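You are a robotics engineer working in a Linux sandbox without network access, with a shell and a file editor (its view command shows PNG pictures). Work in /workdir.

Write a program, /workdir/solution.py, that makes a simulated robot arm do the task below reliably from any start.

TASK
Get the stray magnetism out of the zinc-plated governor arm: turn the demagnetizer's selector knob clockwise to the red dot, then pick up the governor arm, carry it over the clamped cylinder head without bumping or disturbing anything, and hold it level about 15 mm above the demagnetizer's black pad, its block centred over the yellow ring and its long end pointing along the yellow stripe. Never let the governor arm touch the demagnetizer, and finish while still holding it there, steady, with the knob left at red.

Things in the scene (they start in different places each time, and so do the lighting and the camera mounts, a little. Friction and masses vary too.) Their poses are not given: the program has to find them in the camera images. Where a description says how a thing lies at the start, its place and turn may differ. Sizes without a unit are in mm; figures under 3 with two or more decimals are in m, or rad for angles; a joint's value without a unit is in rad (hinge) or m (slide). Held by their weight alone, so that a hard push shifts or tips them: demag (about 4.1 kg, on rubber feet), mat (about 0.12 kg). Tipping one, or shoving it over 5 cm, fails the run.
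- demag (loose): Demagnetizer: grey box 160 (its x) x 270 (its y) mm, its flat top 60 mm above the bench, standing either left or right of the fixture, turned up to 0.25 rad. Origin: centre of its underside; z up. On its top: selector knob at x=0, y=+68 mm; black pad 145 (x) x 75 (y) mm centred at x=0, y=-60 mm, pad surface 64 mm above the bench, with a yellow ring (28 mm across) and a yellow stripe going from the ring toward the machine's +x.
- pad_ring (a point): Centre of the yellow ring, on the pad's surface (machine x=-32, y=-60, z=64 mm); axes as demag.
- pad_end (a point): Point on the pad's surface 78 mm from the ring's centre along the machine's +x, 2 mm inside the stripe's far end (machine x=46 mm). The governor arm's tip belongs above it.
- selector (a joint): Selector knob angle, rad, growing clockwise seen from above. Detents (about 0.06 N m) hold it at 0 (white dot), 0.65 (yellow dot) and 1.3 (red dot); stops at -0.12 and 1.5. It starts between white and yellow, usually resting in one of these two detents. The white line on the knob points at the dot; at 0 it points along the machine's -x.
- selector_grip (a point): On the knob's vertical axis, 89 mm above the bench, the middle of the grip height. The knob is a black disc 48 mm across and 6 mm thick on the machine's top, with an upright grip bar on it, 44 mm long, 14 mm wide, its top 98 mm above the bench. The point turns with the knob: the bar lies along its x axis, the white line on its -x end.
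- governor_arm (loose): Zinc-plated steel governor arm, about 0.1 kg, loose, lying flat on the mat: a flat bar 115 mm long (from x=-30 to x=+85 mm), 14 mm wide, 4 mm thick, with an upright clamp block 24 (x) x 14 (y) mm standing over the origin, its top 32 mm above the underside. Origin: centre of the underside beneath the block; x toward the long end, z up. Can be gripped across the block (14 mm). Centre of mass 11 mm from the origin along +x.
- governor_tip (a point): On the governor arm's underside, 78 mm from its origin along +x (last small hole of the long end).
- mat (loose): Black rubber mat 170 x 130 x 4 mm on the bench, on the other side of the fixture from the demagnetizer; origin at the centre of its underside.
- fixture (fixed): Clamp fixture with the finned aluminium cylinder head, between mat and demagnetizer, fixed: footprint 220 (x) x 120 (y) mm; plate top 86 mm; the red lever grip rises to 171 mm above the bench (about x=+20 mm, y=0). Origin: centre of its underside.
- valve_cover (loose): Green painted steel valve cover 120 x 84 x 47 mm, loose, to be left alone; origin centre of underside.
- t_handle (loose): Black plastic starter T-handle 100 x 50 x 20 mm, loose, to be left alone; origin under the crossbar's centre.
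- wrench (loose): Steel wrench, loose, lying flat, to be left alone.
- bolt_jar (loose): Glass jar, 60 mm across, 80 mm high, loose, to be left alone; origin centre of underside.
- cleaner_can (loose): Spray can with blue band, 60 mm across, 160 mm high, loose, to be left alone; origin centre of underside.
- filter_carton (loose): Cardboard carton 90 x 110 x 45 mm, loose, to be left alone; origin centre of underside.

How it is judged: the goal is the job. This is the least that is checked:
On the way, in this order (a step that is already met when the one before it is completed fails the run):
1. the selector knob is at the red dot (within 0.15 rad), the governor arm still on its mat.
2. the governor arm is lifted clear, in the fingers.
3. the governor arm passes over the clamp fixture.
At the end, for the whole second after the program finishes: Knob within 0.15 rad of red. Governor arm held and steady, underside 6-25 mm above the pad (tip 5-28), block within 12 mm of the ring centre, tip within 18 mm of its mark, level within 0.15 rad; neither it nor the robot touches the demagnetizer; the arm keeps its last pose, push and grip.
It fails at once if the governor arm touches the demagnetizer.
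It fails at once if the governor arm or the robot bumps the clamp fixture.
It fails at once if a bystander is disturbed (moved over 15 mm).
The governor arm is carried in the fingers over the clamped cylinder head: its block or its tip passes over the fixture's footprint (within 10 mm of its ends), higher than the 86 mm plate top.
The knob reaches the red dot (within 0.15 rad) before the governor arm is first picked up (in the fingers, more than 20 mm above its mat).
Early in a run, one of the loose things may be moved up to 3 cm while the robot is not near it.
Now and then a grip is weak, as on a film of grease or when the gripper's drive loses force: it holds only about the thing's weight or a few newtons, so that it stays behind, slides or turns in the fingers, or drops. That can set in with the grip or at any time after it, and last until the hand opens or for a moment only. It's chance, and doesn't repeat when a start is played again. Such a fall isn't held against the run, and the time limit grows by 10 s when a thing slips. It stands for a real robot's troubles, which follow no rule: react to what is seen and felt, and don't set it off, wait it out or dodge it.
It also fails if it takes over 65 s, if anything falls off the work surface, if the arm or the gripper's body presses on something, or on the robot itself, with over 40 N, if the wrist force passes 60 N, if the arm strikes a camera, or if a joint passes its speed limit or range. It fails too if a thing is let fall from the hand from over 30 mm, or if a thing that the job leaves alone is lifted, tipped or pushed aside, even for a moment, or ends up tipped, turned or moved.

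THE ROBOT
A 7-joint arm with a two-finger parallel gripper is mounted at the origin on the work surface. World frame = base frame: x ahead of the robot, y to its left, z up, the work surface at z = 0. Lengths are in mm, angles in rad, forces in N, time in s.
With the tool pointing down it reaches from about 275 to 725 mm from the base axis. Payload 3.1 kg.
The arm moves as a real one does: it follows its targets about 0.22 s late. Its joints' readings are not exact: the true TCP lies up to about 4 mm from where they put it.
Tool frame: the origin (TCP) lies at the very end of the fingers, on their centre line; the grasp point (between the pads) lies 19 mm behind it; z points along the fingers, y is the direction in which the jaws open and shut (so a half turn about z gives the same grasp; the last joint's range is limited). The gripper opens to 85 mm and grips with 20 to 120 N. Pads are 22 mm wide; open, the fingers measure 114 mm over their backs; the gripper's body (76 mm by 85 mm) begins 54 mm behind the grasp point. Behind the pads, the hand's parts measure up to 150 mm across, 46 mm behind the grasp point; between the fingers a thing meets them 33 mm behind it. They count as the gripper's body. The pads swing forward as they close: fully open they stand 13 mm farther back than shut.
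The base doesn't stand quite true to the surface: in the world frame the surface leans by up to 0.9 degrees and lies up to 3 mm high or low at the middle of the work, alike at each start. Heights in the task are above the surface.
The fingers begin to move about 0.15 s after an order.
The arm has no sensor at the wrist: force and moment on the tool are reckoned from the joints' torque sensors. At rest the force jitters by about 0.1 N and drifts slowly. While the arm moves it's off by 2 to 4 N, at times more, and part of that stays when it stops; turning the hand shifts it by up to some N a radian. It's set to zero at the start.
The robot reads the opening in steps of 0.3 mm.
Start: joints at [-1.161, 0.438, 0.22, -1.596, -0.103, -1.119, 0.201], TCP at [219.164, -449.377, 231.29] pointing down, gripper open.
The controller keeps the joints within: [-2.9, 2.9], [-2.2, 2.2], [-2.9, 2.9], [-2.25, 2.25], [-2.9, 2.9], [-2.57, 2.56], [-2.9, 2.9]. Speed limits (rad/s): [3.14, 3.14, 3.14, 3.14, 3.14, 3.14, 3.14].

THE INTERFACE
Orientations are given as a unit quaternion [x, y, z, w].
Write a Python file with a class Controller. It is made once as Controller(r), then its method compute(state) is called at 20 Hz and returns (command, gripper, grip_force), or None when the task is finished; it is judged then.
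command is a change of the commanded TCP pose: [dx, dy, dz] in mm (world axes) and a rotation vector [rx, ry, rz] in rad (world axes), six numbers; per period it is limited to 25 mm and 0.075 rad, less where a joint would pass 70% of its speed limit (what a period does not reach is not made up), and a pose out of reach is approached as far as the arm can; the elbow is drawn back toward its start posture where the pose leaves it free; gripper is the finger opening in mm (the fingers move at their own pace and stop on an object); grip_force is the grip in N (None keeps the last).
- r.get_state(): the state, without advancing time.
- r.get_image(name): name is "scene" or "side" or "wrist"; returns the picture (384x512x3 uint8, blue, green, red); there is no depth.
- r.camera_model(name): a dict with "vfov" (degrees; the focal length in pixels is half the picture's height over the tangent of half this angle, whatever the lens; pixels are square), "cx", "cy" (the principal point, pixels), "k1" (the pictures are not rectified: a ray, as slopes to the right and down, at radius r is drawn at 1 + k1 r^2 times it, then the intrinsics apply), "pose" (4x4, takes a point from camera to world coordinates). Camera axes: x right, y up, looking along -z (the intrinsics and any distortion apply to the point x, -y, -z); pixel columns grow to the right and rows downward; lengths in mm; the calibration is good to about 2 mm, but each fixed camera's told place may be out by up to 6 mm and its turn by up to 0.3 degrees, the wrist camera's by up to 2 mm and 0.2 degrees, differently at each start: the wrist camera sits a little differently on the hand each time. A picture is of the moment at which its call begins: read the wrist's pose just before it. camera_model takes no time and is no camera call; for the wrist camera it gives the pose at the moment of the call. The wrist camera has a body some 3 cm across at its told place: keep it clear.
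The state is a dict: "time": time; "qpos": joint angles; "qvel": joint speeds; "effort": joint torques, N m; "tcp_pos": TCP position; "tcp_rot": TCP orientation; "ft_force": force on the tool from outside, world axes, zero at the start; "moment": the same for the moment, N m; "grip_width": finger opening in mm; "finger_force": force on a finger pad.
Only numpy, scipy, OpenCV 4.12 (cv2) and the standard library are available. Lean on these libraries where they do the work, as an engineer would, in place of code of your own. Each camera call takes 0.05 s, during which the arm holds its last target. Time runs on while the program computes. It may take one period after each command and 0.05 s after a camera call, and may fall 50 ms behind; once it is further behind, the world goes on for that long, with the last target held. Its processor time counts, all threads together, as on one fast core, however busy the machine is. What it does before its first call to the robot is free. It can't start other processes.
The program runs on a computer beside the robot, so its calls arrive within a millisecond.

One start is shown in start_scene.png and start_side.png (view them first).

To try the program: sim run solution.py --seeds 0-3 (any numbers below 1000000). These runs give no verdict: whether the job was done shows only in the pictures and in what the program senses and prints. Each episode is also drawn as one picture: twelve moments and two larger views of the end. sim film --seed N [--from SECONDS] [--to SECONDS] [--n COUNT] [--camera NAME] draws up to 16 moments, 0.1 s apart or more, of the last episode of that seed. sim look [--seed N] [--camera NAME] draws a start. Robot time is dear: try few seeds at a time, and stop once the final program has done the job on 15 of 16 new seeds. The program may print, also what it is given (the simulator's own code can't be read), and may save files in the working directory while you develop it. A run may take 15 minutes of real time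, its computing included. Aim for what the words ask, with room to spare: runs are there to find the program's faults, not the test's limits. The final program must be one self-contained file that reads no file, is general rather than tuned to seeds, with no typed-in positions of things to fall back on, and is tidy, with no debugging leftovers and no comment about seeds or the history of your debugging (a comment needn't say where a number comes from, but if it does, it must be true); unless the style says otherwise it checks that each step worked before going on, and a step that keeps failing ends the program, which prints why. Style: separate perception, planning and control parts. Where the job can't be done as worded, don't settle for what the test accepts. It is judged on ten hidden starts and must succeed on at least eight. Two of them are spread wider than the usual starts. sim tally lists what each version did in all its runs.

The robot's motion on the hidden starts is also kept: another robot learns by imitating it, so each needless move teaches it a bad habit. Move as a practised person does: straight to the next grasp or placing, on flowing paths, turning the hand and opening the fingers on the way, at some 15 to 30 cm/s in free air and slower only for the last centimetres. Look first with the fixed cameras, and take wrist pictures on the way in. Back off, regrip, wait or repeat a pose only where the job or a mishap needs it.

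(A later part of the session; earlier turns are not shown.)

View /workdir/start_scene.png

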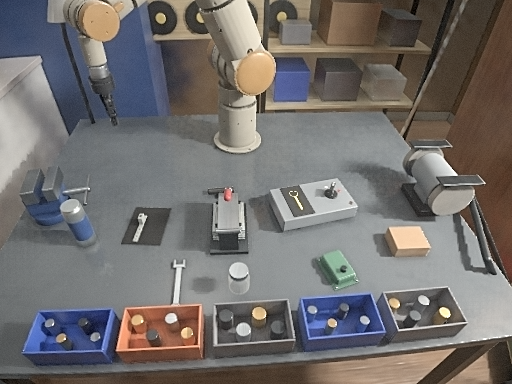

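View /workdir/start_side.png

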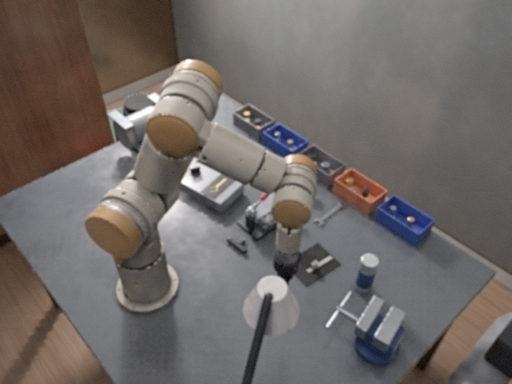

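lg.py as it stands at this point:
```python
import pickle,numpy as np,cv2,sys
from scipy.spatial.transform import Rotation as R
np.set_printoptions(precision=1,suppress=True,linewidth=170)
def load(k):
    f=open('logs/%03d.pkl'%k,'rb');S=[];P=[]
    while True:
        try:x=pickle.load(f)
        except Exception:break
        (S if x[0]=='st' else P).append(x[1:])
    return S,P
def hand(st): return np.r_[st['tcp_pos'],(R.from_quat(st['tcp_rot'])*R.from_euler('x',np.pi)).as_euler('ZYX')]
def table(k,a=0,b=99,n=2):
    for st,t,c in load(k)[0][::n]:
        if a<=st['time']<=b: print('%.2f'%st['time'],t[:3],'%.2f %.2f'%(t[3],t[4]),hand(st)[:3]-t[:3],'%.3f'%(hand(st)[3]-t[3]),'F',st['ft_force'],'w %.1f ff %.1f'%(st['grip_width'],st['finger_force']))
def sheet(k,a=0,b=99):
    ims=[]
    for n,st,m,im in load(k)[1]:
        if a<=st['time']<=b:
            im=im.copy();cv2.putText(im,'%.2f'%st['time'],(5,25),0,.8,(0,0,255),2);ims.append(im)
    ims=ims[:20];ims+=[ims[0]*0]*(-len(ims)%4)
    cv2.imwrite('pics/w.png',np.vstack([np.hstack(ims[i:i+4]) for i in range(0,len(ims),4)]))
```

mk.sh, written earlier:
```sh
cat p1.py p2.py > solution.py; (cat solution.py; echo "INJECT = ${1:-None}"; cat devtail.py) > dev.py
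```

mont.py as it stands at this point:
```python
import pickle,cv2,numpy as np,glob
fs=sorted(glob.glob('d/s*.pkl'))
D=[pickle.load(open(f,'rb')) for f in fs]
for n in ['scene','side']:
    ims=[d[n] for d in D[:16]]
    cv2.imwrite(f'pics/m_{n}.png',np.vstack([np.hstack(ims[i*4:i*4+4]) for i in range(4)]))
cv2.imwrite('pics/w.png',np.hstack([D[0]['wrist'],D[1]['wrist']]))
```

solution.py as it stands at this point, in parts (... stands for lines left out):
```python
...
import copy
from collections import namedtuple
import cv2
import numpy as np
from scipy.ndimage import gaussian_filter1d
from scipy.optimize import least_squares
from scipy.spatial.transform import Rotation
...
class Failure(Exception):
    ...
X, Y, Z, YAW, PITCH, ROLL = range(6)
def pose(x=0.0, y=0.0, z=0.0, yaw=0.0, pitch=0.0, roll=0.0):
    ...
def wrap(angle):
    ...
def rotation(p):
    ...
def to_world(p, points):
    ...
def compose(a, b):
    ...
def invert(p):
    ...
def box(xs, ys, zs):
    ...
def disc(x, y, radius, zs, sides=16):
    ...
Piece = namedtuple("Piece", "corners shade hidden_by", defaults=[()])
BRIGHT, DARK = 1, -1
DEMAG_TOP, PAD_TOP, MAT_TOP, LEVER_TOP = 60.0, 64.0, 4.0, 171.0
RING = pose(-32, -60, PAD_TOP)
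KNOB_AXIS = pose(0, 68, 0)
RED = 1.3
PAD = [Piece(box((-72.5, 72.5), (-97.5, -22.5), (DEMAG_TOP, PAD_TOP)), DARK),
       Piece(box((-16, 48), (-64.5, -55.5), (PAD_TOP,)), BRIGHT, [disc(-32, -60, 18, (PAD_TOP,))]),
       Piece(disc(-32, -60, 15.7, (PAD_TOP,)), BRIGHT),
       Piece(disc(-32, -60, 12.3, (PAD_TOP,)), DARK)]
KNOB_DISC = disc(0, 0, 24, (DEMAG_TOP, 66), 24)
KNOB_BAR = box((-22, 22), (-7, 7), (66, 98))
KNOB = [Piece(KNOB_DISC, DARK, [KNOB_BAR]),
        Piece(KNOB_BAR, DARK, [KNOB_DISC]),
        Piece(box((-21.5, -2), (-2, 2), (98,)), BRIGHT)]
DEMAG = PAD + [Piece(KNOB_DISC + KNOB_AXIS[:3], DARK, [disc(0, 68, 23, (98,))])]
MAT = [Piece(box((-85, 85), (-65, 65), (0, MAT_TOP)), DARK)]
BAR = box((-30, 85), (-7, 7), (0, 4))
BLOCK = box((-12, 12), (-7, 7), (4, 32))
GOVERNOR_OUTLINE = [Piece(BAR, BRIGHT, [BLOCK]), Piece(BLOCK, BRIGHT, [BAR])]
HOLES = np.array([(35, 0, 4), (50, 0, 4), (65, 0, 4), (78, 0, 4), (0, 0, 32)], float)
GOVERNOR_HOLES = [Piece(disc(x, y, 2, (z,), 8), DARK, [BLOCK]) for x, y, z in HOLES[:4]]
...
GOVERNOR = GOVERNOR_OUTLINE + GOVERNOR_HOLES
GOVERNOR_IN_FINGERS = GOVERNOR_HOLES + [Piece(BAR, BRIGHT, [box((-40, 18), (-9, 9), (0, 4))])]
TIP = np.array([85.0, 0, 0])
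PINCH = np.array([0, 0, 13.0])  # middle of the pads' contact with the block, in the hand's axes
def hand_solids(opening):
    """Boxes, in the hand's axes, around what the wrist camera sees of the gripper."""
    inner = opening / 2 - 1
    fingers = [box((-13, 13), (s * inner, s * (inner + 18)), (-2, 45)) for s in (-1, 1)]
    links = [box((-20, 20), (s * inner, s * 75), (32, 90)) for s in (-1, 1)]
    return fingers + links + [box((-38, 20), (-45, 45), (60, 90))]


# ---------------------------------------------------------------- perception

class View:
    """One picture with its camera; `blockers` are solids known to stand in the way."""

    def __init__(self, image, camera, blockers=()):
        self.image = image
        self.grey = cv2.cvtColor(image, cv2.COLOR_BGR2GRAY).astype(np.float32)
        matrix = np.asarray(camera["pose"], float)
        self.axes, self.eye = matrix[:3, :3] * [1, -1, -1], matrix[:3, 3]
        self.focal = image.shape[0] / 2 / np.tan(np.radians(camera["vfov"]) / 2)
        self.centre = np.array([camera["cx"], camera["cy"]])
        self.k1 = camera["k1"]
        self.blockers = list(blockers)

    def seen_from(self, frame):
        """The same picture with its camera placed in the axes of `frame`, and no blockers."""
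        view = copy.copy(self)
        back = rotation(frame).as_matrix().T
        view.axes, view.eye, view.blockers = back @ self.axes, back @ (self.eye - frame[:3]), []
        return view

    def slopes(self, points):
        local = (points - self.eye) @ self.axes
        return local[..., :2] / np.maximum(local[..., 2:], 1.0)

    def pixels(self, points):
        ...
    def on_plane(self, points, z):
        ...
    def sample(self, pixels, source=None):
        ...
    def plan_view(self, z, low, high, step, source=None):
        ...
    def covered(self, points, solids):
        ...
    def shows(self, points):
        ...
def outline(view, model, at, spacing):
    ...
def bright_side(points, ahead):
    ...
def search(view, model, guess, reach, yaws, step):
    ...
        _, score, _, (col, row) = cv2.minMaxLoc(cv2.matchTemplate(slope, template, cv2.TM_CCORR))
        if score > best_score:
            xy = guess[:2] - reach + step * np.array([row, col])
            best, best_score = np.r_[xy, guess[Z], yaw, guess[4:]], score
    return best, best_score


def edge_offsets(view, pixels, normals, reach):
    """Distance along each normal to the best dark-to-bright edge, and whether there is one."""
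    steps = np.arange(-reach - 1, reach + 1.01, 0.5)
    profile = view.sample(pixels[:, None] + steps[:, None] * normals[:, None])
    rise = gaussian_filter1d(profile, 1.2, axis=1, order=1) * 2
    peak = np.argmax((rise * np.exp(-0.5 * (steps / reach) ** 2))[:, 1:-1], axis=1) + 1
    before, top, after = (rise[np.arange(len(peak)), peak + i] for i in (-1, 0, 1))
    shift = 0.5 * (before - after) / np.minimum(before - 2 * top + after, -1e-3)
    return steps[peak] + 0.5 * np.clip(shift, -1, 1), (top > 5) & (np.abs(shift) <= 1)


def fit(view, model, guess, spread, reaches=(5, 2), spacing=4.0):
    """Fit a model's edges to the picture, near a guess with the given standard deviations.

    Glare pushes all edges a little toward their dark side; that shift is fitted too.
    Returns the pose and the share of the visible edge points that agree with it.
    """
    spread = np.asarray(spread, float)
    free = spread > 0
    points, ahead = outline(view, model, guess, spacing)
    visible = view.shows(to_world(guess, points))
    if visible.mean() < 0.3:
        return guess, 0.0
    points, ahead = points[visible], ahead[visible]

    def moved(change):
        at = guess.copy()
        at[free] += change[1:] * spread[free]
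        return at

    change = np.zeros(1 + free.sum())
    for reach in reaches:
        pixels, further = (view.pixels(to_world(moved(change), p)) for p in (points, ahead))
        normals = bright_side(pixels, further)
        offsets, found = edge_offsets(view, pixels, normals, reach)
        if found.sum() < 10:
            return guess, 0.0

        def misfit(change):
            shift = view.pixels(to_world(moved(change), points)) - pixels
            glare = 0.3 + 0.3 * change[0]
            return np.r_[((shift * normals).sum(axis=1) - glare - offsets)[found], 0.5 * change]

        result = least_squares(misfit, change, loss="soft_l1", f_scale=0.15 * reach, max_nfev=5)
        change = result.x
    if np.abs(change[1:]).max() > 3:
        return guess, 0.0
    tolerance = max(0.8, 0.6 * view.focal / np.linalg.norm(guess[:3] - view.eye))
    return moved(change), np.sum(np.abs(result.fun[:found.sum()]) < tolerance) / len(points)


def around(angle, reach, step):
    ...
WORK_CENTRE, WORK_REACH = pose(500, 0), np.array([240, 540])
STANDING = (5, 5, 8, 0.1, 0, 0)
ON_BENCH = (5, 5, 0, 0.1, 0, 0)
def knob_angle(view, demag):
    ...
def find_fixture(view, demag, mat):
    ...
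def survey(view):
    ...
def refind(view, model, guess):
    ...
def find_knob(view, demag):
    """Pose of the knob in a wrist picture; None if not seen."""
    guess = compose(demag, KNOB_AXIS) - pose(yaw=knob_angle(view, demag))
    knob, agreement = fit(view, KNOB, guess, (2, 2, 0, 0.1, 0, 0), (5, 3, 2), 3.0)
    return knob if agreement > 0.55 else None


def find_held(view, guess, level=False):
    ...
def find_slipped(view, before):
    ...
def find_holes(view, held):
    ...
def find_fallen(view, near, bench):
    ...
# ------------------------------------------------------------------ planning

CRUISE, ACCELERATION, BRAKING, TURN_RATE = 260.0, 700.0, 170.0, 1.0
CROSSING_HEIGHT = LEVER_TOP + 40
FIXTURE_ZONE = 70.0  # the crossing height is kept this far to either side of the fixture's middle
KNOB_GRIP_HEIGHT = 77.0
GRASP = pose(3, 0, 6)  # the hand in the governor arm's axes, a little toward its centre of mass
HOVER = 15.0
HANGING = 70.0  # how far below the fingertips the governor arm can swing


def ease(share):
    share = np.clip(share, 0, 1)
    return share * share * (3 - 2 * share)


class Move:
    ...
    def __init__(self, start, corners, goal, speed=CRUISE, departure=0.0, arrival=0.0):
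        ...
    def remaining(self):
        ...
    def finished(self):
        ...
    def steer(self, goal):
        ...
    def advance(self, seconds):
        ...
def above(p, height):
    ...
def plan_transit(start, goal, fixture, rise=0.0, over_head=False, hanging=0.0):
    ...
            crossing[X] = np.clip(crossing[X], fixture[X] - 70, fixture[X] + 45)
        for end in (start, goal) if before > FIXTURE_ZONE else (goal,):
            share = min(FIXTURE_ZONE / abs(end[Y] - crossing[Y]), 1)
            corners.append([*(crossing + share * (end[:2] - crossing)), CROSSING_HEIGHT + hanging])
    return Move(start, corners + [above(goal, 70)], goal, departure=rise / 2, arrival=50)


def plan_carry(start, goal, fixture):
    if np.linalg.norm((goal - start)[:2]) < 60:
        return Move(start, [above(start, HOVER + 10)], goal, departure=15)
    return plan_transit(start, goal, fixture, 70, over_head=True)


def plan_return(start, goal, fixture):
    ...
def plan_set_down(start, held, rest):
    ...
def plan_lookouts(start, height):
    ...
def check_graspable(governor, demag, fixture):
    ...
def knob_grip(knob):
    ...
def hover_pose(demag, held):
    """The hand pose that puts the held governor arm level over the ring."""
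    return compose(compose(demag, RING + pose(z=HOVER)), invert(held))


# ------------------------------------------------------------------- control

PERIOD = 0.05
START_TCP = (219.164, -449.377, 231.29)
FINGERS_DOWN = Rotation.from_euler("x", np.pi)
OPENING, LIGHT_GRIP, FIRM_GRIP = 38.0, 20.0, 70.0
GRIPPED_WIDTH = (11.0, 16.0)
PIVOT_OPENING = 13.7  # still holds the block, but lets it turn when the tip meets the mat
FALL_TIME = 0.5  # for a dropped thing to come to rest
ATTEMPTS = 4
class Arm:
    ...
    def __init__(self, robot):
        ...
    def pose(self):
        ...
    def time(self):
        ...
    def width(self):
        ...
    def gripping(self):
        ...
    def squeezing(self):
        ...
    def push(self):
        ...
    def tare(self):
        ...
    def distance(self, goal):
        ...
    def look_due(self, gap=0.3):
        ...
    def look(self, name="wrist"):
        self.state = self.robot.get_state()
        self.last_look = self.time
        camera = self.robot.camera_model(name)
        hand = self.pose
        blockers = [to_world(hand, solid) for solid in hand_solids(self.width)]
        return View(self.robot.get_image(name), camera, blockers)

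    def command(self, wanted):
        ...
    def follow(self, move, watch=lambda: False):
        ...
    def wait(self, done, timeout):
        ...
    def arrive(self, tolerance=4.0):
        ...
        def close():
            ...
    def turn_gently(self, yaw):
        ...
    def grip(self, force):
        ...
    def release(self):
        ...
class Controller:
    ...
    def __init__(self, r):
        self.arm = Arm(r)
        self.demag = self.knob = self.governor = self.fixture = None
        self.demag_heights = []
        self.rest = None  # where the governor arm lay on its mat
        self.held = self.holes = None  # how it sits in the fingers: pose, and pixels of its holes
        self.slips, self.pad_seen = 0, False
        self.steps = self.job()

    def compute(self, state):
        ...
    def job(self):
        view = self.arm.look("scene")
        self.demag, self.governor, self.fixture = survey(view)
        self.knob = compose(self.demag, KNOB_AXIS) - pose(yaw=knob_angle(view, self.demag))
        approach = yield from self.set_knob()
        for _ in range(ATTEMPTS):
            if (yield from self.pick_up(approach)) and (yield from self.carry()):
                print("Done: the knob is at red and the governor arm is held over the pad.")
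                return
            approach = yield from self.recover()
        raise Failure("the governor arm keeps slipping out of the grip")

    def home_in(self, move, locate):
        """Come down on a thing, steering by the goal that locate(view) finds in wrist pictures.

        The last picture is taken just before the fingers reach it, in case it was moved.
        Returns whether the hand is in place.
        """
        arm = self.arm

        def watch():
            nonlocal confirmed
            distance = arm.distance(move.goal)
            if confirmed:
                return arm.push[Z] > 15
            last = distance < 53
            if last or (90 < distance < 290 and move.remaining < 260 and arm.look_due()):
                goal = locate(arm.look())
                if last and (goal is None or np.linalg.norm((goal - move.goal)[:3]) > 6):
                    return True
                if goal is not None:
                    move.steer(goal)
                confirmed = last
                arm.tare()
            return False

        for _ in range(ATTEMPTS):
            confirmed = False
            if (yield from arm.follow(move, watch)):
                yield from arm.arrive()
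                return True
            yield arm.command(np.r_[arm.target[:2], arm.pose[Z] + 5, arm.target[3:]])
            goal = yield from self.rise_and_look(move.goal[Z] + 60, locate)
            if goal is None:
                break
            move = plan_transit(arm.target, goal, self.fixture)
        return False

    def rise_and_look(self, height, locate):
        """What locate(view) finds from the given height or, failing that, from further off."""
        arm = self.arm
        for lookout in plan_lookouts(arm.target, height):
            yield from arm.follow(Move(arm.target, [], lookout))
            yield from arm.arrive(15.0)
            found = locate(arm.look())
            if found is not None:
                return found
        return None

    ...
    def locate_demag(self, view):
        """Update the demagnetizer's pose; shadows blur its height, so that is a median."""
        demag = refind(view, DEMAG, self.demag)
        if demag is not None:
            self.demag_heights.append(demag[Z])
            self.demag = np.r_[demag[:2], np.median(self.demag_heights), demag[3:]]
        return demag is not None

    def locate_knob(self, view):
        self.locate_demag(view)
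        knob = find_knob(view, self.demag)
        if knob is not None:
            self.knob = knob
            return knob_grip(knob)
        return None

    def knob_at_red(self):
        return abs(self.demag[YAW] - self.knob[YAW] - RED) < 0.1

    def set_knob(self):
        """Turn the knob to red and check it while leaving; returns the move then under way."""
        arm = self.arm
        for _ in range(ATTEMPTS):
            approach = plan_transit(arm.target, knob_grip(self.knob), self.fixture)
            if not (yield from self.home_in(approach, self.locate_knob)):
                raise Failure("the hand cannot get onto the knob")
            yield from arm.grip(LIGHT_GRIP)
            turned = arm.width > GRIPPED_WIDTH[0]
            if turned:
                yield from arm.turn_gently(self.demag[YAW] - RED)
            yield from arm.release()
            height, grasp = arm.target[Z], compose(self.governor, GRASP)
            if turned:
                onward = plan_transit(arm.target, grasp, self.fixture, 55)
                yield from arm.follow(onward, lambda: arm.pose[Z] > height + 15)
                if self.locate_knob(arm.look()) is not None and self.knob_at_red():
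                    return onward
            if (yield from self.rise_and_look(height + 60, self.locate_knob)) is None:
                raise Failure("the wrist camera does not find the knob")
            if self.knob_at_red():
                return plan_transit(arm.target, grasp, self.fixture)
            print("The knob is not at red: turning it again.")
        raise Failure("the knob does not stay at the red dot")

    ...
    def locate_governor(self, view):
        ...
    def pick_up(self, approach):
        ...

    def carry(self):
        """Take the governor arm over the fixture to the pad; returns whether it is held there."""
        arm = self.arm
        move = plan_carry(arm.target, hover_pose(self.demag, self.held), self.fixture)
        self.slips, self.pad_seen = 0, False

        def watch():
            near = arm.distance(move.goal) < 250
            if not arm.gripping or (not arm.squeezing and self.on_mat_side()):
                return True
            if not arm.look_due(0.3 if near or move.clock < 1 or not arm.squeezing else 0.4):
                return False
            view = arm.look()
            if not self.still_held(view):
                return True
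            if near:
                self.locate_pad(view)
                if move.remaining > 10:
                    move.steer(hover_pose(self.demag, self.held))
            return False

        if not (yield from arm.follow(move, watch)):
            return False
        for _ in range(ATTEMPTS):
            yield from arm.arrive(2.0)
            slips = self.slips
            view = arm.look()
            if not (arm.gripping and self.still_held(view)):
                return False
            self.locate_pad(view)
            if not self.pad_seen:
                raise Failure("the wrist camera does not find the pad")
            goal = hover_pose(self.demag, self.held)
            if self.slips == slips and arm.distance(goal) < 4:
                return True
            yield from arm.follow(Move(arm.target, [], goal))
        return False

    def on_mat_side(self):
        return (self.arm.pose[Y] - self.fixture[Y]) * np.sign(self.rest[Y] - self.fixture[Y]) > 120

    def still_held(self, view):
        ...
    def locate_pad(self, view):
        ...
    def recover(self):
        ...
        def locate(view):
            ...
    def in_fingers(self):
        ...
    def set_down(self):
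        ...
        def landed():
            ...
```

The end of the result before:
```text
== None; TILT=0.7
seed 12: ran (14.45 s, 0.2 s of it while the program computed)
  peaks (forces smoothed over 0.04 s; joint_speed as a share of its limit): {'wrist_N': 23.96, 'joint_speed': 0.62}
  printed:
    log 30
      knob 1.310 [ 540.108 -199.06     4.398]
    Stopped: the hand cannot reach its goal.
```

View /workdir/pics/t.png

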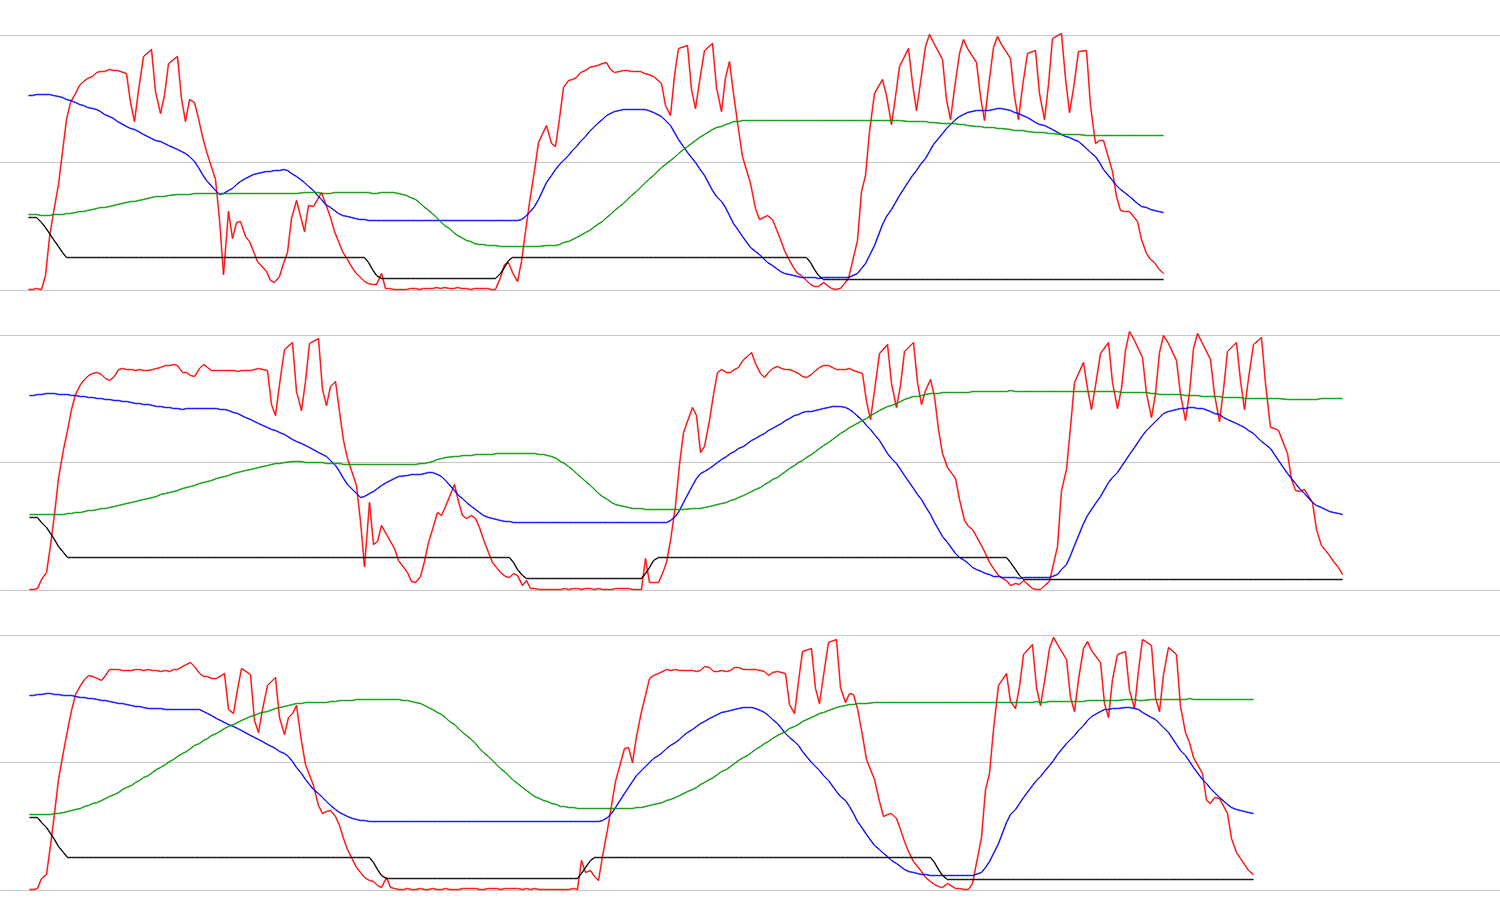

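```bash
cd /workdir; cat > t7.py <<'E'
exec(open('solution.py').read())
from lg import *
for k in map(int,sys.argv[1:]):
    S,P=load(k);de,g,fx=survey(View(P[0][3],P[0][2]));print(k,compose(de,KNOB_AXIS)[:2],'%.2f'%knob_angle(View(P[0][3],P[0][2]),de))
    tg=min(s[0]['time'] for s in S if s[0]['grip_width']<16)
    for n,st,m,im in P[1:]:
        if st['time']>tg: break
        h=hand(st);v=View(im,m,[to_world(h,b) for b in hand_solids(st['grip_width'])])
        r=refind(v,DEMAG,de);sh=r is not None and np.linalg.norm((r-de)[:2])>9
        if r is not None: de=r
        kn=find_knob(v,de)
        print('  %.2f'%st['time'],h[:3],'%.0f'%np.linalg.norm(h[:3]-de[:3]),None if r is None else r[:3],None if kn is None else (kn[:2],'%.2f'%(de[3]-kn[3])),'SHIFT' if sh else '')
E
python3 t7.py $(seq 10 21)
```

```text
10 [ 481.5 -224. ] 0.65
  1.08 [ 297.9 -382.1  206.4] 292 [ 489.3 -295.9    3.7] (array([ 476.8, -229.5]), '0.64') 
  1.38 [ 352.  -337.6  193.1] 239 [ 489.9 -296.2    1.8] (array([ 478.1, -229.1]), '0.70') 
  1.68 [ 404.5 -289.2  174.6] 193 [ 490.6 -296.9    1.5] (array([ 478.7, -229.4]), '0.69') 
  2.13 [ 473.5 -230.4  130.3] 145 [ 491.2 -297.7    2.7] (array([ 479.4, -230.7]), '0.67') 
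11 [542.1 329.7] 0.10
  2.99 [447.3 100.2 197.9] 272 [530.3 266.7  -0.1] (array([542.4, 334.6]), '0.29') 
  3.29 [475.2 166.8 184. ] 217 None None 
  3.59 [504.7 239.4 168.9] 173 None None 
  4.04 [535.8 328.  126.9] 138 [509.  277.6   1.7] (array([521.5, 344. ]), '0.04') SHIFT
  4.59 [542.8 334.4 132.2] 146 [508.9 276.9   2.8] (array([521.6, 343.6]), '0.03') 
  5.09 [528.2 340.  131. ] 145 [509.1 277.2   2.1] (array([521.3, 343.8]), '0.03') 
12 [ 560.9 -202.3] 0.65
  1.38 [ 364.9 -344.2  198.6] 271 [ 539.4 -272.8    4.3] (array([ 552.6, -205.9]), '0.66') SHIFT
  1.68 [ 420.7 -301.8  183.5] 217 [ 540.1 -273.4    4.2] (array([ 552.8, -206.8]), '0.70') 
  1.98 [ 481.1 -259.3  169.9] 177 [ 540.7 -274.1    4.2] (array([ 553.7, -207.2]), '0.68') 
  2.43 [ 547.7 -208.   129.4] 139 [ 528.4 -265.8    4.6] (array([ 541.1, -198.8]), '0.67') SHIFT
  3.03 [ 553.9 -207.9  137.6] 147 [ 528.4 -265.9    4.6] (array([ 541.2, -198.9]), '0.67') 
  3.48 [ 546.  -201.8  133.3] 145 [ 528.4 -265.8    4.6] (array([ 541.1, -198.8]), '0.67') 
13 [ 560.6 -111.4] 0.65
  1.58 [ 384.3 -287.3  194.5] 257 [ 536.6 -207.7    2.9] (array([ 552.7, -142. ]), '0.69') SHIFT
  1.88 [ 432.3 -237.3  180.5] 208 [ 537.3 -208.6    3.4] (array([ 553.7, -142.7]), '0.68') 
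  2.18 [ 485.4 -196.2  168.2] 173 [ 537.9 -209.4    3.7] (array([ 554.4, -143.4]), '0.69') 
  2.63 [ 547.2 -145.4  131.2] 142 [ 538.7 -209.9    4.6] (array([ 555.4, -144. ]), '0.67') 
14 [ 579.5 -212.2] 0.55
  1.43 [ 378.4 -342.2  195.6] 273 [ 562.1 -285.1    2.1] (array([ 575.7, -217.9]), '0.89') 
  1.73 [ 439.8 -304.4  182. ] 217 [ 562.  -286.4    3.5] (array([ 575.4, -219.9]), '0.68') 
  2.03 [ 502.5 -264.9  167.9] 177 [ 562.7 -287.2    3.3] (array([ 576.2, -220.4]), '0.70') 
  2.48 [ 570.  -221.   126.2] 143 [ 584.5 -293.4    3.3] (array([ 598. , -226.2]), '0.69') SHIFT
  3.08 [ 576.  -222.1  136.2] 151 [ 584.4 -293.4    3.5] (array([ 598. , -226.4]), '0.69') 
  3.63 [ 592.7 -224.8  126.4] 140 [ 584.6 -293.3    4.1] (array([ 598.2, -226.7]), '0.69') 
15 [526. 345.] 0.65
  3.04 [438.6 117.6 196.2] 274 None (array([524.5, 345.8]), '0.76') 
  3.34 [464.6 184.6 182.5] 220 None None 
  3.64 [491.7 256.4 167.7] 177 None None 
  4.09 [517.9 340.1 124.7] 141 None None 
  4.69 [524.9 345.7 133.2] 140 [527.4 294.3   3.4] (array([510.8, 360.4]), '0.66') SHIFT
  5.24 [513.6 360.8 129. ] 144 [527.5 294.7   2.1] (array([510.7, 360.6]), '0.66') 
16 [ 480.6 -149.3] 0.55
  1.28 [ 321.  -332.8  199. ] 265 [ 473.1 -240.1    3. ] (array([ 460.8, -173.6]), '0.70') SHIFT
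  1.58 [ 367.6 -281.4  187.5] 216 [ 473.4 -241.3    3.8] (array([ 461.4, -174.5]), '0.69') 
  1.88 [ 407.7 -233.1  171.9] 181 [ 474.1 -241.9    3.7] (array([ 461.9, -174.7]), '0.70') 
  2.33 [ 457.9 -176.3  130.6] 143 [ 474.9 -242.6    4.7] (array([ 462.7, -175.4]), '0.68') 
17 [409.5 321.7] 0.70
  2.77 [348.2  76.7 201. ] 271 [410.5 249.9   1.8] None 
  3.08 [365.9 145.8 186.7] 216 [411.5 249.3   2.4] (array([407.5, 317.4]), '0.74') 
  3.38 [385.8 220.8 171.1] 172 [412.6 248.7   3.3] (array([408.8, 316.7]), '0.71') 
  3.88 [404.5 311.6 125.5] 146 [414.5 231.9   3.9] (array([410.8, 299.9]), '0.66') SHIFT
  4.47 [409.1 317.2 135. ] 157 [414.5 231.7   3.9] (array([410.8, 299.8]), '0.67') 
  4.97 [410.8 307.2 131.5] 148 [414.5 231.9   4.1] (array([410.8, 299.8]), '0.67') 
18 [591.9 298.7] 0.60
  2.98 [484.6  83.6 197.4] 270 None None 
  3.28 [517.  147.8 183.2] 216 None None 
  3.58 [551.1 216.3 167.7] 174 None None 
  4.03 [585.2 294.  123.2] 127 [590.6 254.    2.8] (array([587.8, 321.8]), '1.23') SHIFT
  4.63 [592.4 298.6 132.8] 137 [590.6 253.6   3.5] (array([587.8, 321.8]), '0.67') 
  5.18 [587.7 318.5 128.4] 141 [590.7 253.9   3.3] (array([588.1, 321.9]), '0.68') 
19 [375.9 375.2] 0.65
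  2.99 [329.7 133.8 202.3] 271 None None 
  3.29 [343.7 203.9 187.3] 217 None None 
  3.59 [359.2 280.  170.7] 174 None None 
  4.04 [371.8 367.7 126.7] 134 [375.4 320.8   1.7] (array([374. , 388.8]), '0.66') SHIFT
  4.64 [376.3 375.1 133.6] 142 [375.3 320.    2.5] (array([373.8, 388.4]), '0.65') 
  5.09 [373.6 385.  130.8] 144 [375.2 320.8   2.1] (array([374. , 388.7]), '0.64') 
20 [442.4 237.6] 0.05
  2.54 [365.2   4.8 202.2] 259 [452.7 145.3   2.5] (array([435.8, 211.8]), '0.06') SHIFT
  2.84 [387.5  70.8 187.3] 210 [453.9 145.1   2.3] (array([437.1, 211.5]), '0.05') 
  3.14 [408.9 132.6 171.7] 175 [454.7 145.    2.8] (array([438.1, 211.1]), '0.04') 
  3.59 [433.2 205.1 129.6] 142 [455.8 144.9   3.4] (array([439.1, 210.9]), '0.02') 
21 [ 499.2 -316.8] 0.00
  1.00 [ 290.8 -416.4  211.7] 284 [ 480.  -384.     2.9] (array([ 495.6, -317.8]), '0.00') 
  1.30 [ 350.6 -385.6  190.6] 228 [ 480.7 -384.6    3.8] (array([ 496.4, -318.7]), '0.04') 
  1.60 [ 418.6 -356.3  172. ] 182 [ 481.4 -385.3    3.8] (array([ 497.7, -319. ]), '0.05') 
  2.00 [ 489.9 -320.4  131.7] 142 [ 482.3 -385.6    5.4] (array([ 498.8, -319.8]), '0.04')
```

```bash
cd /workdir; cat > t8.py <<'E'
exec(open('solution.py').read())
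from lg import *
ims=[]
for k in (11,15,18,19):
    S,P=load(k);de,g,fx=survey(View(P[0][3],P[0][2]))
    for n,st,m,im in P[1:5]:
        h=hand(st);v=View(im,m,[to_world(h,b) for b in hand_solids(st['grip_width'])])
        vis=v.shows(to_world(de,outline(v,DEMAG[:1],de,8.)[0])).mean()
        ro,s=search(v,DEMAG[:2],de,45,around(de[3],.3,.1),3.);f,q=fit(v,DEMAG,ro,STANDING,(6,3,2))
        print(k,'vis %.2f s %.2f q %.2f'%(vis,s,q),ro[:4],f[:4])
        im=im.copy();pts=to_world(f,outline(v,DEMAG,f,4)[0])
        for p in v.pixels(pts[v.shows(pts)]): cv2.circle(im,tuple(int(x+.5) for x in p),0,(0,255,0),-1)
        ims.append(im)
cv2.imwrite('pics/w.png',np.vstack([np.hstack(ims[i:i+4]) for i in range(0,len(ims),4)]))
E
python3 t8.py
```

View /workdir/pics/w.png

```text
11 vis 1.00 s 0.64 q 0.61 [529.8 265.8   0.   -0.2] [530.2 266.5   0.8  -0.2]
11 vis 0.93 s 0.66 q 0.62 [508.8 277.8   0.   -0.2] [507.8 277.7   2.   -0.2]
11 vis 0.93 s 0.71 q 0.48 [508.8 277.8   0.   -0.2] [509.5 278.    2.7  -0.2]
11 vis 0.95 s 0.77 q 0.81 [508.8 277.8   0.   -0.2] [509.  277.5   1.7  -0.2]
15 vis 1.00 s 0.56 q 0.56 [542.1 278.9   0.    0.2] [540.4 275.1   5.7   0.2]
15 vis 1.00 s 0.58 q 0.52 [542.1 278.9   0.    0.2] [541.9 277.2   2.4   0.2]
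15 vis 0.96 s 0.64 q 0.40 [545.1 278.9   0.    0.2] [543.4 277.4   5.3   0.3]
15 vis 0.80 s 0.70 q 0.64 [527.1 293.9   0.    0.2] [527.5 295.2   1.6   0.2]
18 vis 1.00 s 0.51 q 0.52 [588.6 254.8   0.    0. ] [588.3 255.9   2.3   0. ]
18 vis 1.00 s 0.67 q 0.54 [588.6 254.8   0.    0. ] [589.8 255.    2.    0. ]
18 vis 1.00 s 0.74 q 0.59 [591.6 254.8   0.    0. ] [590.5 254.7   2.6   0. ]
18 vis 0.88 s 0.75 q 0.72 [591.6 251.8   0.    0. ] [590.6 254.    2.8   0. ]
19 vis 0.66 s 0.42 q 0.57 [386.5 304.2   0.    0. ] [384.4 302.1   3.7   0. ]
19 vis 0.89 s 0.63 q 0.49 [386.5 304.2   0.    0. ] [386.7 303.7   2.5   0. ]
19 vis 0.98 s 0.71 q 0.57 [374.5 322.2   0.    0. ] [375.7 321.8   3.1   0. ]
19 vis 0.88 s 0.76 q 0.75 [374.5 319.2   0.    0. ] [375.4 320.8   1.7   0. ]
```

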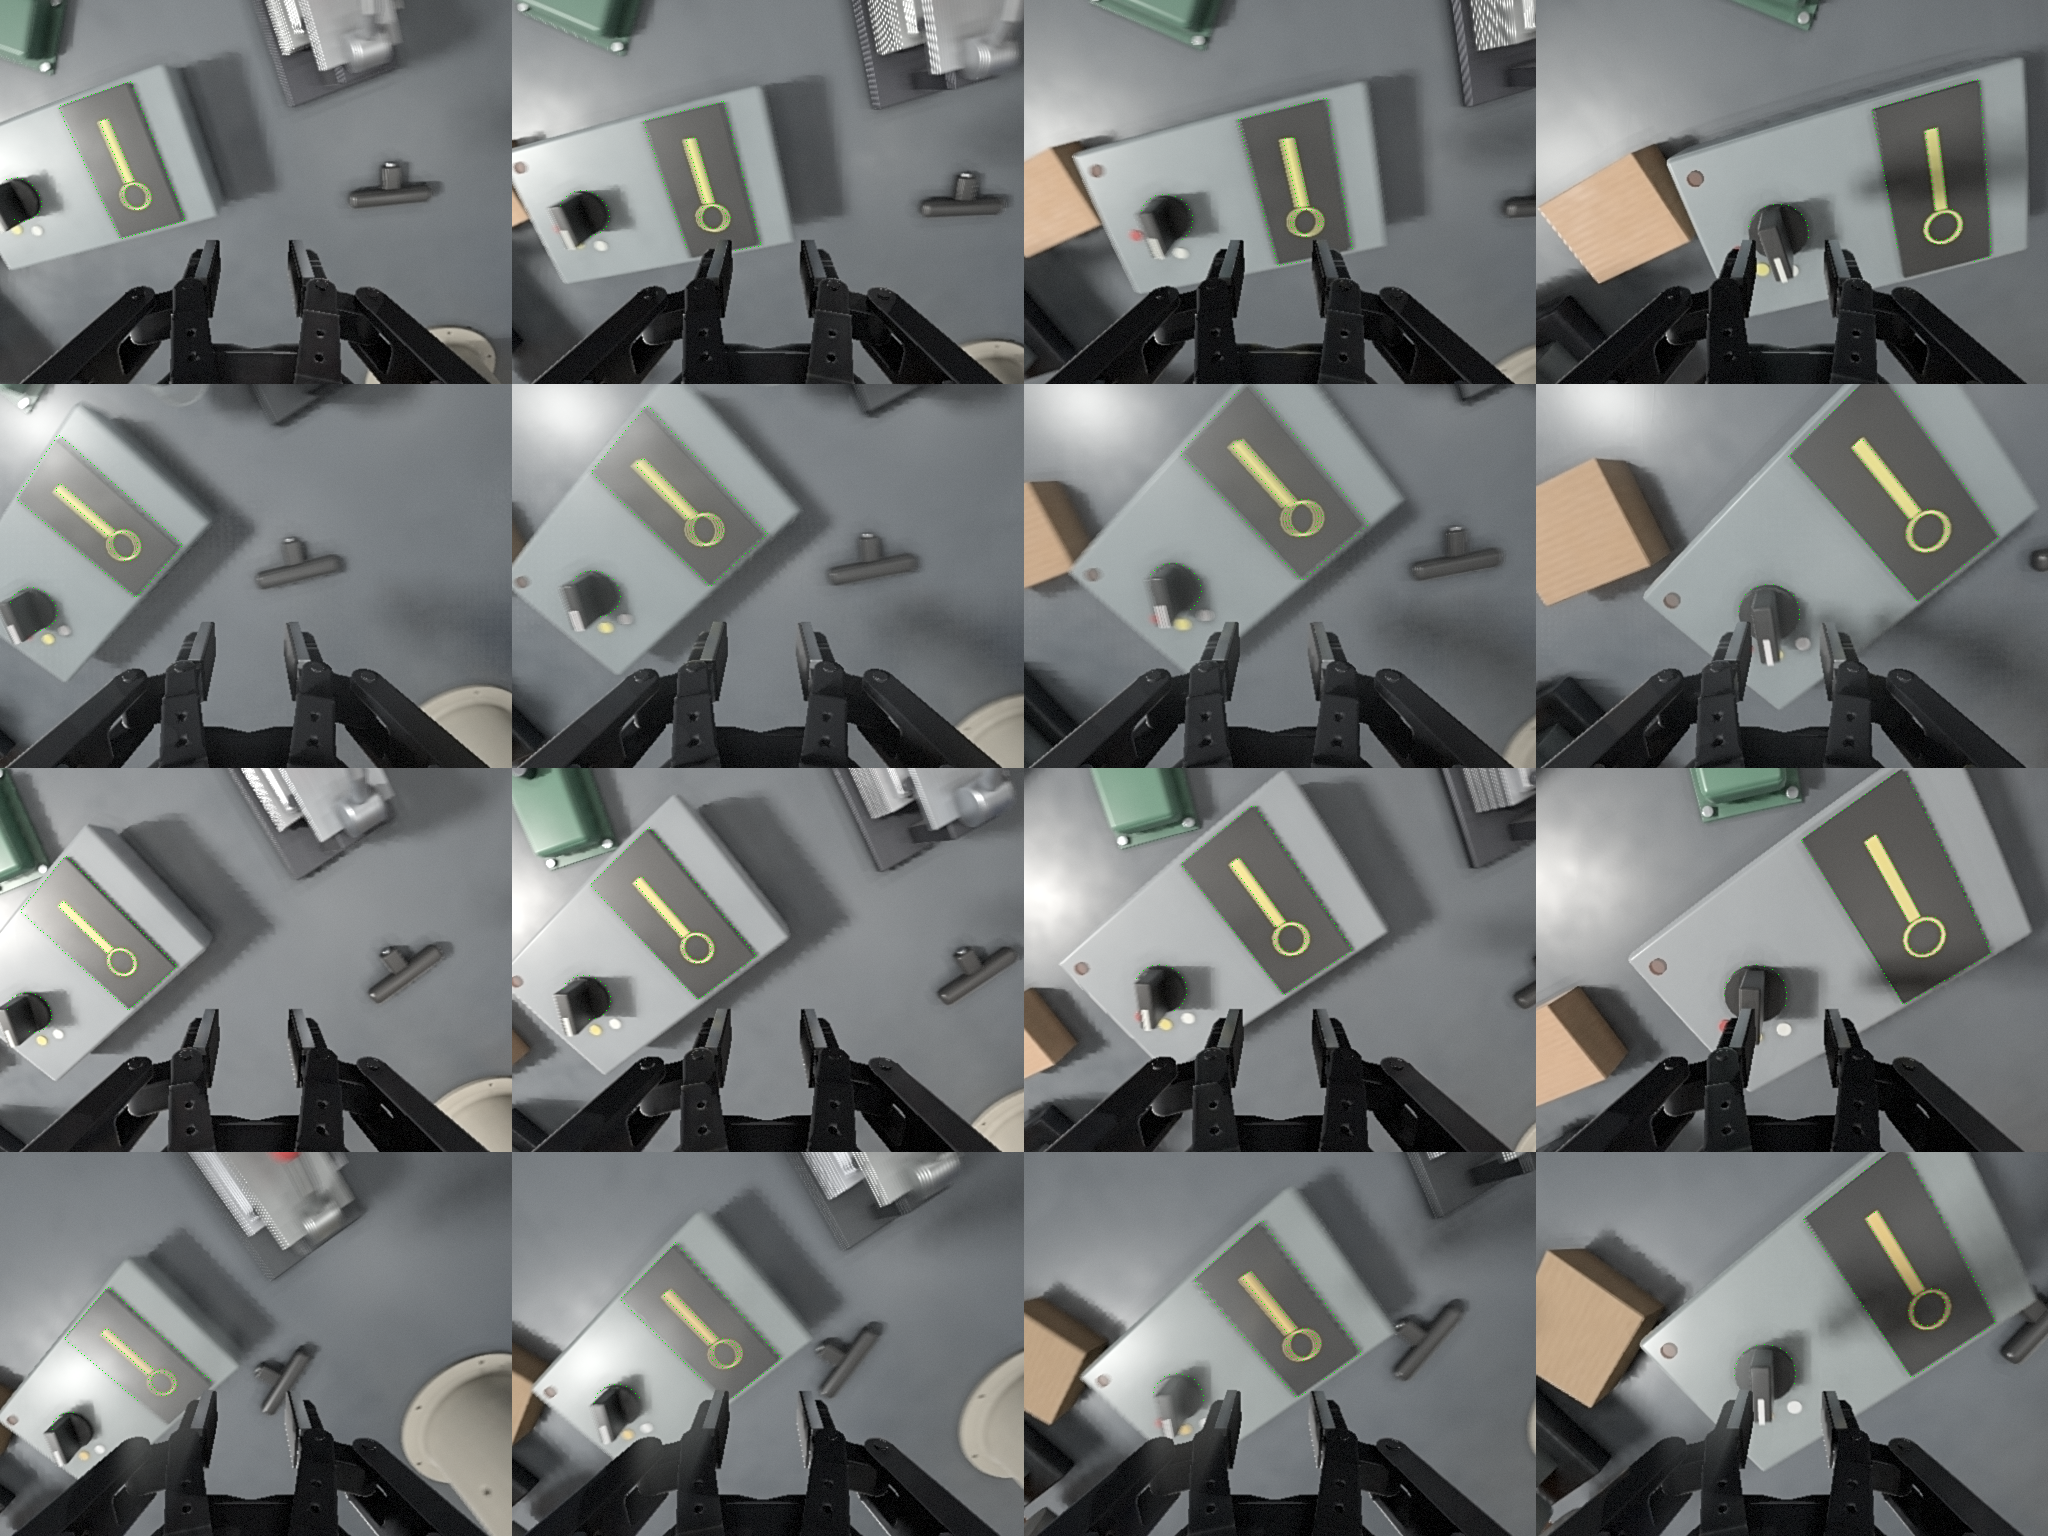

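```bash
cd /workdir; python3 - <<'E'
s=open('p1.py').read()
s=s.replace('''    """One picture with its camera; `blockers` are solids known to stand in the way."""

    def __init__(self, image, camera, blockers=()):''','''    """One picture with its camera.

    `blockers` are solids known to stand in the way; `smear` is the motion blur, in mm.
    """

    def __init__(self, image, camera, blockers=(), smear=0.0):''')
s=s.replace("        self.blockers = list(blockers)\n","        self.blockers, self.smear = list(blockers), smear\n")
s=s.replace('''    def seen_from(self, frame):
        """The same picture with its camera placed in the axes of `frame`, and no blockers."""
        view = copy.copy(self)
        back = rotation(frame).as_matrix().T
        view.axes, view.eye, view.blockers = back @ self.axes, back @ (self.eye - frame[:3]), []
''','''    def seen_from(self, hand):
        """The same picture in the hand's axes, for what moves along with the hand."""
        view = copy.copy(self)
        back = rotation(hand).as_matrix().T
        view.axes, view.eye = back @ self.axes, back @ (self.eye - hand[:3])
        view.blockers, view.smear = [], 0.0
''')
s=s.replace("def edge_offsets(view, pixels, normals, reach):","def edge_offsets(view, pixels, normals, reach, blur):")
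s=s.replace("gaussian_filter1d(profile, 1.2, axis=1, order=1)","gaussian_filter1d(profile, 1.2 + blur, axis=1, order=1)")
s=s.replace('''    change = np.zeros(1 + free.sum())
    for reach in reaches:
''','''    pixels_per_mm = view.focal / np.linalg.norm(guess[:3] - view.eye)
    blur = view.smear * pixels_per_mm
    change = np.zeros(1 + free.sum())
    for reach in np.add(reaches, blur):
''').replace("edge_offsets(view, pixels, normals, reach)\n","edge_offsets(view, pixels, normals, reach, blur)\n")
s=s.replace("tolerance = max(0.8, 0.6 * view.focal / np.linalg.norm(guess[:3] - view.eye))","tolerance = max(0.8, 0.6 * pixels_per_mm) + blur")
s=s.replace('''    return knob if agreement > 0.55 else None''','''    _, line_agreement = fit(view, KNOB[2:], knob, (0.5, 0.5, 0, 0.03, 0, 0), (2,), 2.0)
    return knob if min(agreement, line_agreement) > 0.6 else None''')
open('p1.py','w').write(s)

s=open('p2.py').read()
s=s.replace('''        return View(self.robot.get_image(name), camera, blockers)''','''        speed = self.distance(self.target) / LAG
        return View(self.robot.get_image(name), camera, blockers, speed * SMEAR_TIME)''')
s=s.replace("PERIOD = 0.05\n","PERIOD, LAG = 0.05, 0.22\nSMEAR_TIME = 0.004  # blur allowed for in a wrist picture, as seconds of the hand's travel\n")
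a=s.index("        def watch():\n            nonlocal confirmed");b=s.index("    def rise_and_look(")
s=s[:a]+'''        def watch():
            nonlocal goal, confirmed
            if confirmed:
                return arm.push[Z] > 15
            gap = arm.pose - move.goal
            last = gap[Z] < 32 or (gap[Z] < 52 and np.linalg.norm(gap[:2]) < 14)
            if last or (gap[Z] > 68 and move.remaining < 240 and arm.look_due()):
                goal = locate(arm.look())
                if last and (goal is None or np.linalg.norm((goal - move.goal)[:2]) > 5):
                    return True
                if goal is not None:
                    move.steer(goal)
                confirmed = last
                arm.tare()
            return False

        for _ in range(ATTEMPTS):
            goal, confirmed = None, False
            if (yield from arm.follow(move, watch)):
                yield from arm.arrive()
                return True
            yield arm.command(np.r_[arm.target[:2], move.goal[Z] + SIDESTEP, arm.target[3:]])
            if confirmed or goal is None:
                goal = yield from self.rise_and_look(move.goal[Z] + 60, locate)
            if goal is None:
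                break
            move = plan_sidestep(arm.target, goal)
        return False

'''+s[b:]
s=s.replace('''def plan_carry(''','''def plan_sidestep(start, goal):
    """Move across to over the goal at the present height, then down."""
    return Move(start, [[goal[X], goal[Y], start[Z]]], goal, arrival=25)


def plan_carry(''')
s=s.replace("HOVER = 15.0\n","HOVER = 15.0\nSIDESTEP = 40.0  # height over a grip at which the fingertips pass above knob or block\n")
a=s.index("    def locate_knob(");b=s.index("    def set_knob(")
s=s[:a]+'''    def locate_knob(self, view):
        """Update the knob's pose, its angle a median of the readings since it was last touched."""
        demag_seen = self.locate_demag(view)
        knob = find_knob(view, self.demag)
        if knob is not None:
            self.selector.append(self.demag[YAW] - knob[YAW])
        elif demag_seen and self.selector:
            knob = compose(self.demag, KNOB_AXIS)
        else:
            return None
        self.knob = pose(*knob[:3], self.demag[YAW] - np.median(self.selector))
        return knob_grip(self.knob)

    def knob_at_red(self):
        return abs(self.demag[YAW] - self.knob[YAW] - RED) < 0.1

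'''+s[b:]
s=s.replace("            yield from arm.grip(LIGHT_GRIP)\n","            self.selector = []\n            yield from arm.grip(LIGHT_GRIP)\n")
s=s.replace("        self.demag_heights = []\n","        self.demag_heights, self.selector = [], []\n")
s=s.replace("        self.knob = compose(self.demag, KNOB_AXIS) - pose(yaw=knob_angle(view, self.demag))\n","        self.selector = [knob_angle(view, self.demag)]\n        self.knob = compose(self.demag, KNOB_AXIS) - pose(yaw=self.selector[0])\n")
s=s.replace("else 0.4):","else 0.5):")
open('p2.py','w').write(s)
E
sh mk.sh; cat > t7.py <<'E'
exec(open('solution.py').read())
from lg import *
import time
for k in map(int,sys.argv[1:]):
    S,P=load(k);de,g,fx=survey(View(P[0][3],P[0][2]));print('\n',k,'%.2f'%knob_angle(View(P[0][3],P[0][2]),de),end=' | ')
    T=np.array([s[0]['time'] for s in S]);ph=0;mt=0
    for n,st,m,im in P[1:]:
        if st['grip_width']<16: break
        h=hand(st);i=max(np.searchsorted(T,st['time']-.01)-1,0);sp=np.linalg.norm(S[i][1][:3]-h[:3])/LAG
        v=View(im,m,[to_world(h,b) for b in hand_solids(st['grip_width'])],sp*SMEAR_TIME);t=time.process_time()
        if (h[1]-fx[1])*(de[1]-fx[1])>0 and ph==0:
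            r=refind(v,DEMAG,de)
            if r is not None: de=r
            kn=find_knob(v,de);mt=max(mt,time.process_time()-t)
            print('None' if r is None else 'z%.0f q%.2f'%(r[2],fit(v,DEMAG,r,STANDING)[1]),None if kn is None else '%.2f'%(de[3]-kn[3]),end='; ')
        else:
            r=refind(v,GOVERNOR,g)
            if r is not None: g=r;ph=1
            print('G',None if r is None else 'z%.0f q%.2f'%(r[2],fit(v,GOVERNOR,r,STANDING)[1]),end='; ')
    print('%.3f'%mt,end='')
E
python3 t7.py $(seq 10 21)
```

```text

 10 0.65 | z4 q0.97 0.64; z2 q0.99 0.70; z1 q0.98 0.69; z3 q0.94 0.66; z2 q0.96 1.31; G z-19 q1.00; G None; G None; G None; 0.019
 11 0.10 | z0 q0.79 None; z2 q0.69 None; None None; z2 q0.91 0.04; z3 q0.93 0.02; z2 q0.97 0.03; z3 q0.92 1.29; G z9 q0.93; G z8 q0.96; G z7 q0.73; G z6 q1.00; 0.036
 12 0.65 | z5 q0.87 0.66; z4 q0.97 0.70; z4 q0.99 0.68; z5 q0.98 0.67; z5 q0.93 0.67; z5 q0.98 0.67; z4 q0.98 1.30; G None; G z6 q1.00; G z7 q1.00; G z8 q1.00; 0.035
 13 0.65 | z3 q0.91 None; z3 q0.99 0.68; z4 q0.96 0.70; z5 q0.94 0.67; z4 q0.88 1.31; G z0 q1.00; G z5 q1.00; G z6 q1.00; G z7 q1.00; 0.037
 14 0.55 | z3 q0.85 None; z3 q0.91 0.69; z3 q0.97 0.70; z3 q0.86 0.69; z4 q0.85 0.68; z4 q0.91 0.68; z4 q0.90 1.30; G z1 q1.00; G z5 q1.00; G z6 q1.00; G z6 q1.00; G z6 q1.00; 0.037
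 15 0.65 | z5 q0.65 0.76; None 0.81; None None; z2 q0.81 0.67; z3 q0.92 0.66; z2 q0.97 0.66; z6 q0.89 1.31; G z9 q0.85; G z7 q0.87; G z7 q0.74; G z7 q1.00; 0.038
 16 0.55 | z4 q0.79 0.70; z4 q0.84 0.69; z4 q0.92 0.69; z5 q0.98 0.68; None 1.32; G z4 q1.00; G z5 q1.00; G z6 q1.00; G z7 q1.00; 0.036
 17 0.70 | z2 q0.86 None; z3 q0.91 None; z3 q0.87 None; z4 q0.93 0.67; z4 q0.86 0.67; z4 q0.94 0.67; z3 q0.93 1.30; G z7 q0.99; G z9 q1.00; G z10 q1.00; G z10 q1.00; 0.036
 18 0.60 | z3 q0.75 0.71; z3 q0.80 0.72; z3 q0.78 None; z3 q0.82 None; z4 q0.75 0.67; z3 q0.90 0.67; z4 q0.98 1.29; G z10 q1.00; G z9 q1.00; G z9 q1.00; G z9 q1.00; 0.037
 19 0.65 | z7 q0.65 None; None None; None None; z2 q0.88 0.66; z3 q0.86 0.65; z2 q0.96 0.63; z4 q0.86 1.28; G z11 q0.96; G z7 q0.93; G z8 q0.73; G z7 q1.00; 0.036
 20 0.05 | z3 q0.91 0.06; z3 q0.90 0.04; z3 q0.94 0.04; z4 q0.98 0.01; z3 q0.84 1.30; G z9 q1.00; G z9 q1.00; G z10 q1.00; G z10 q1.00; 0.038
 21 0.00 | z3 q0.97 0.01; z4 q0.94 0.04; z4 q0.95 0.04; z6 q0.98 0.04; z6 q0.91 1.30; G None; G None; G z-0 q1.00; G z7 q1.00; G z7 q0.99; G z7 q1.00; 0.019
```

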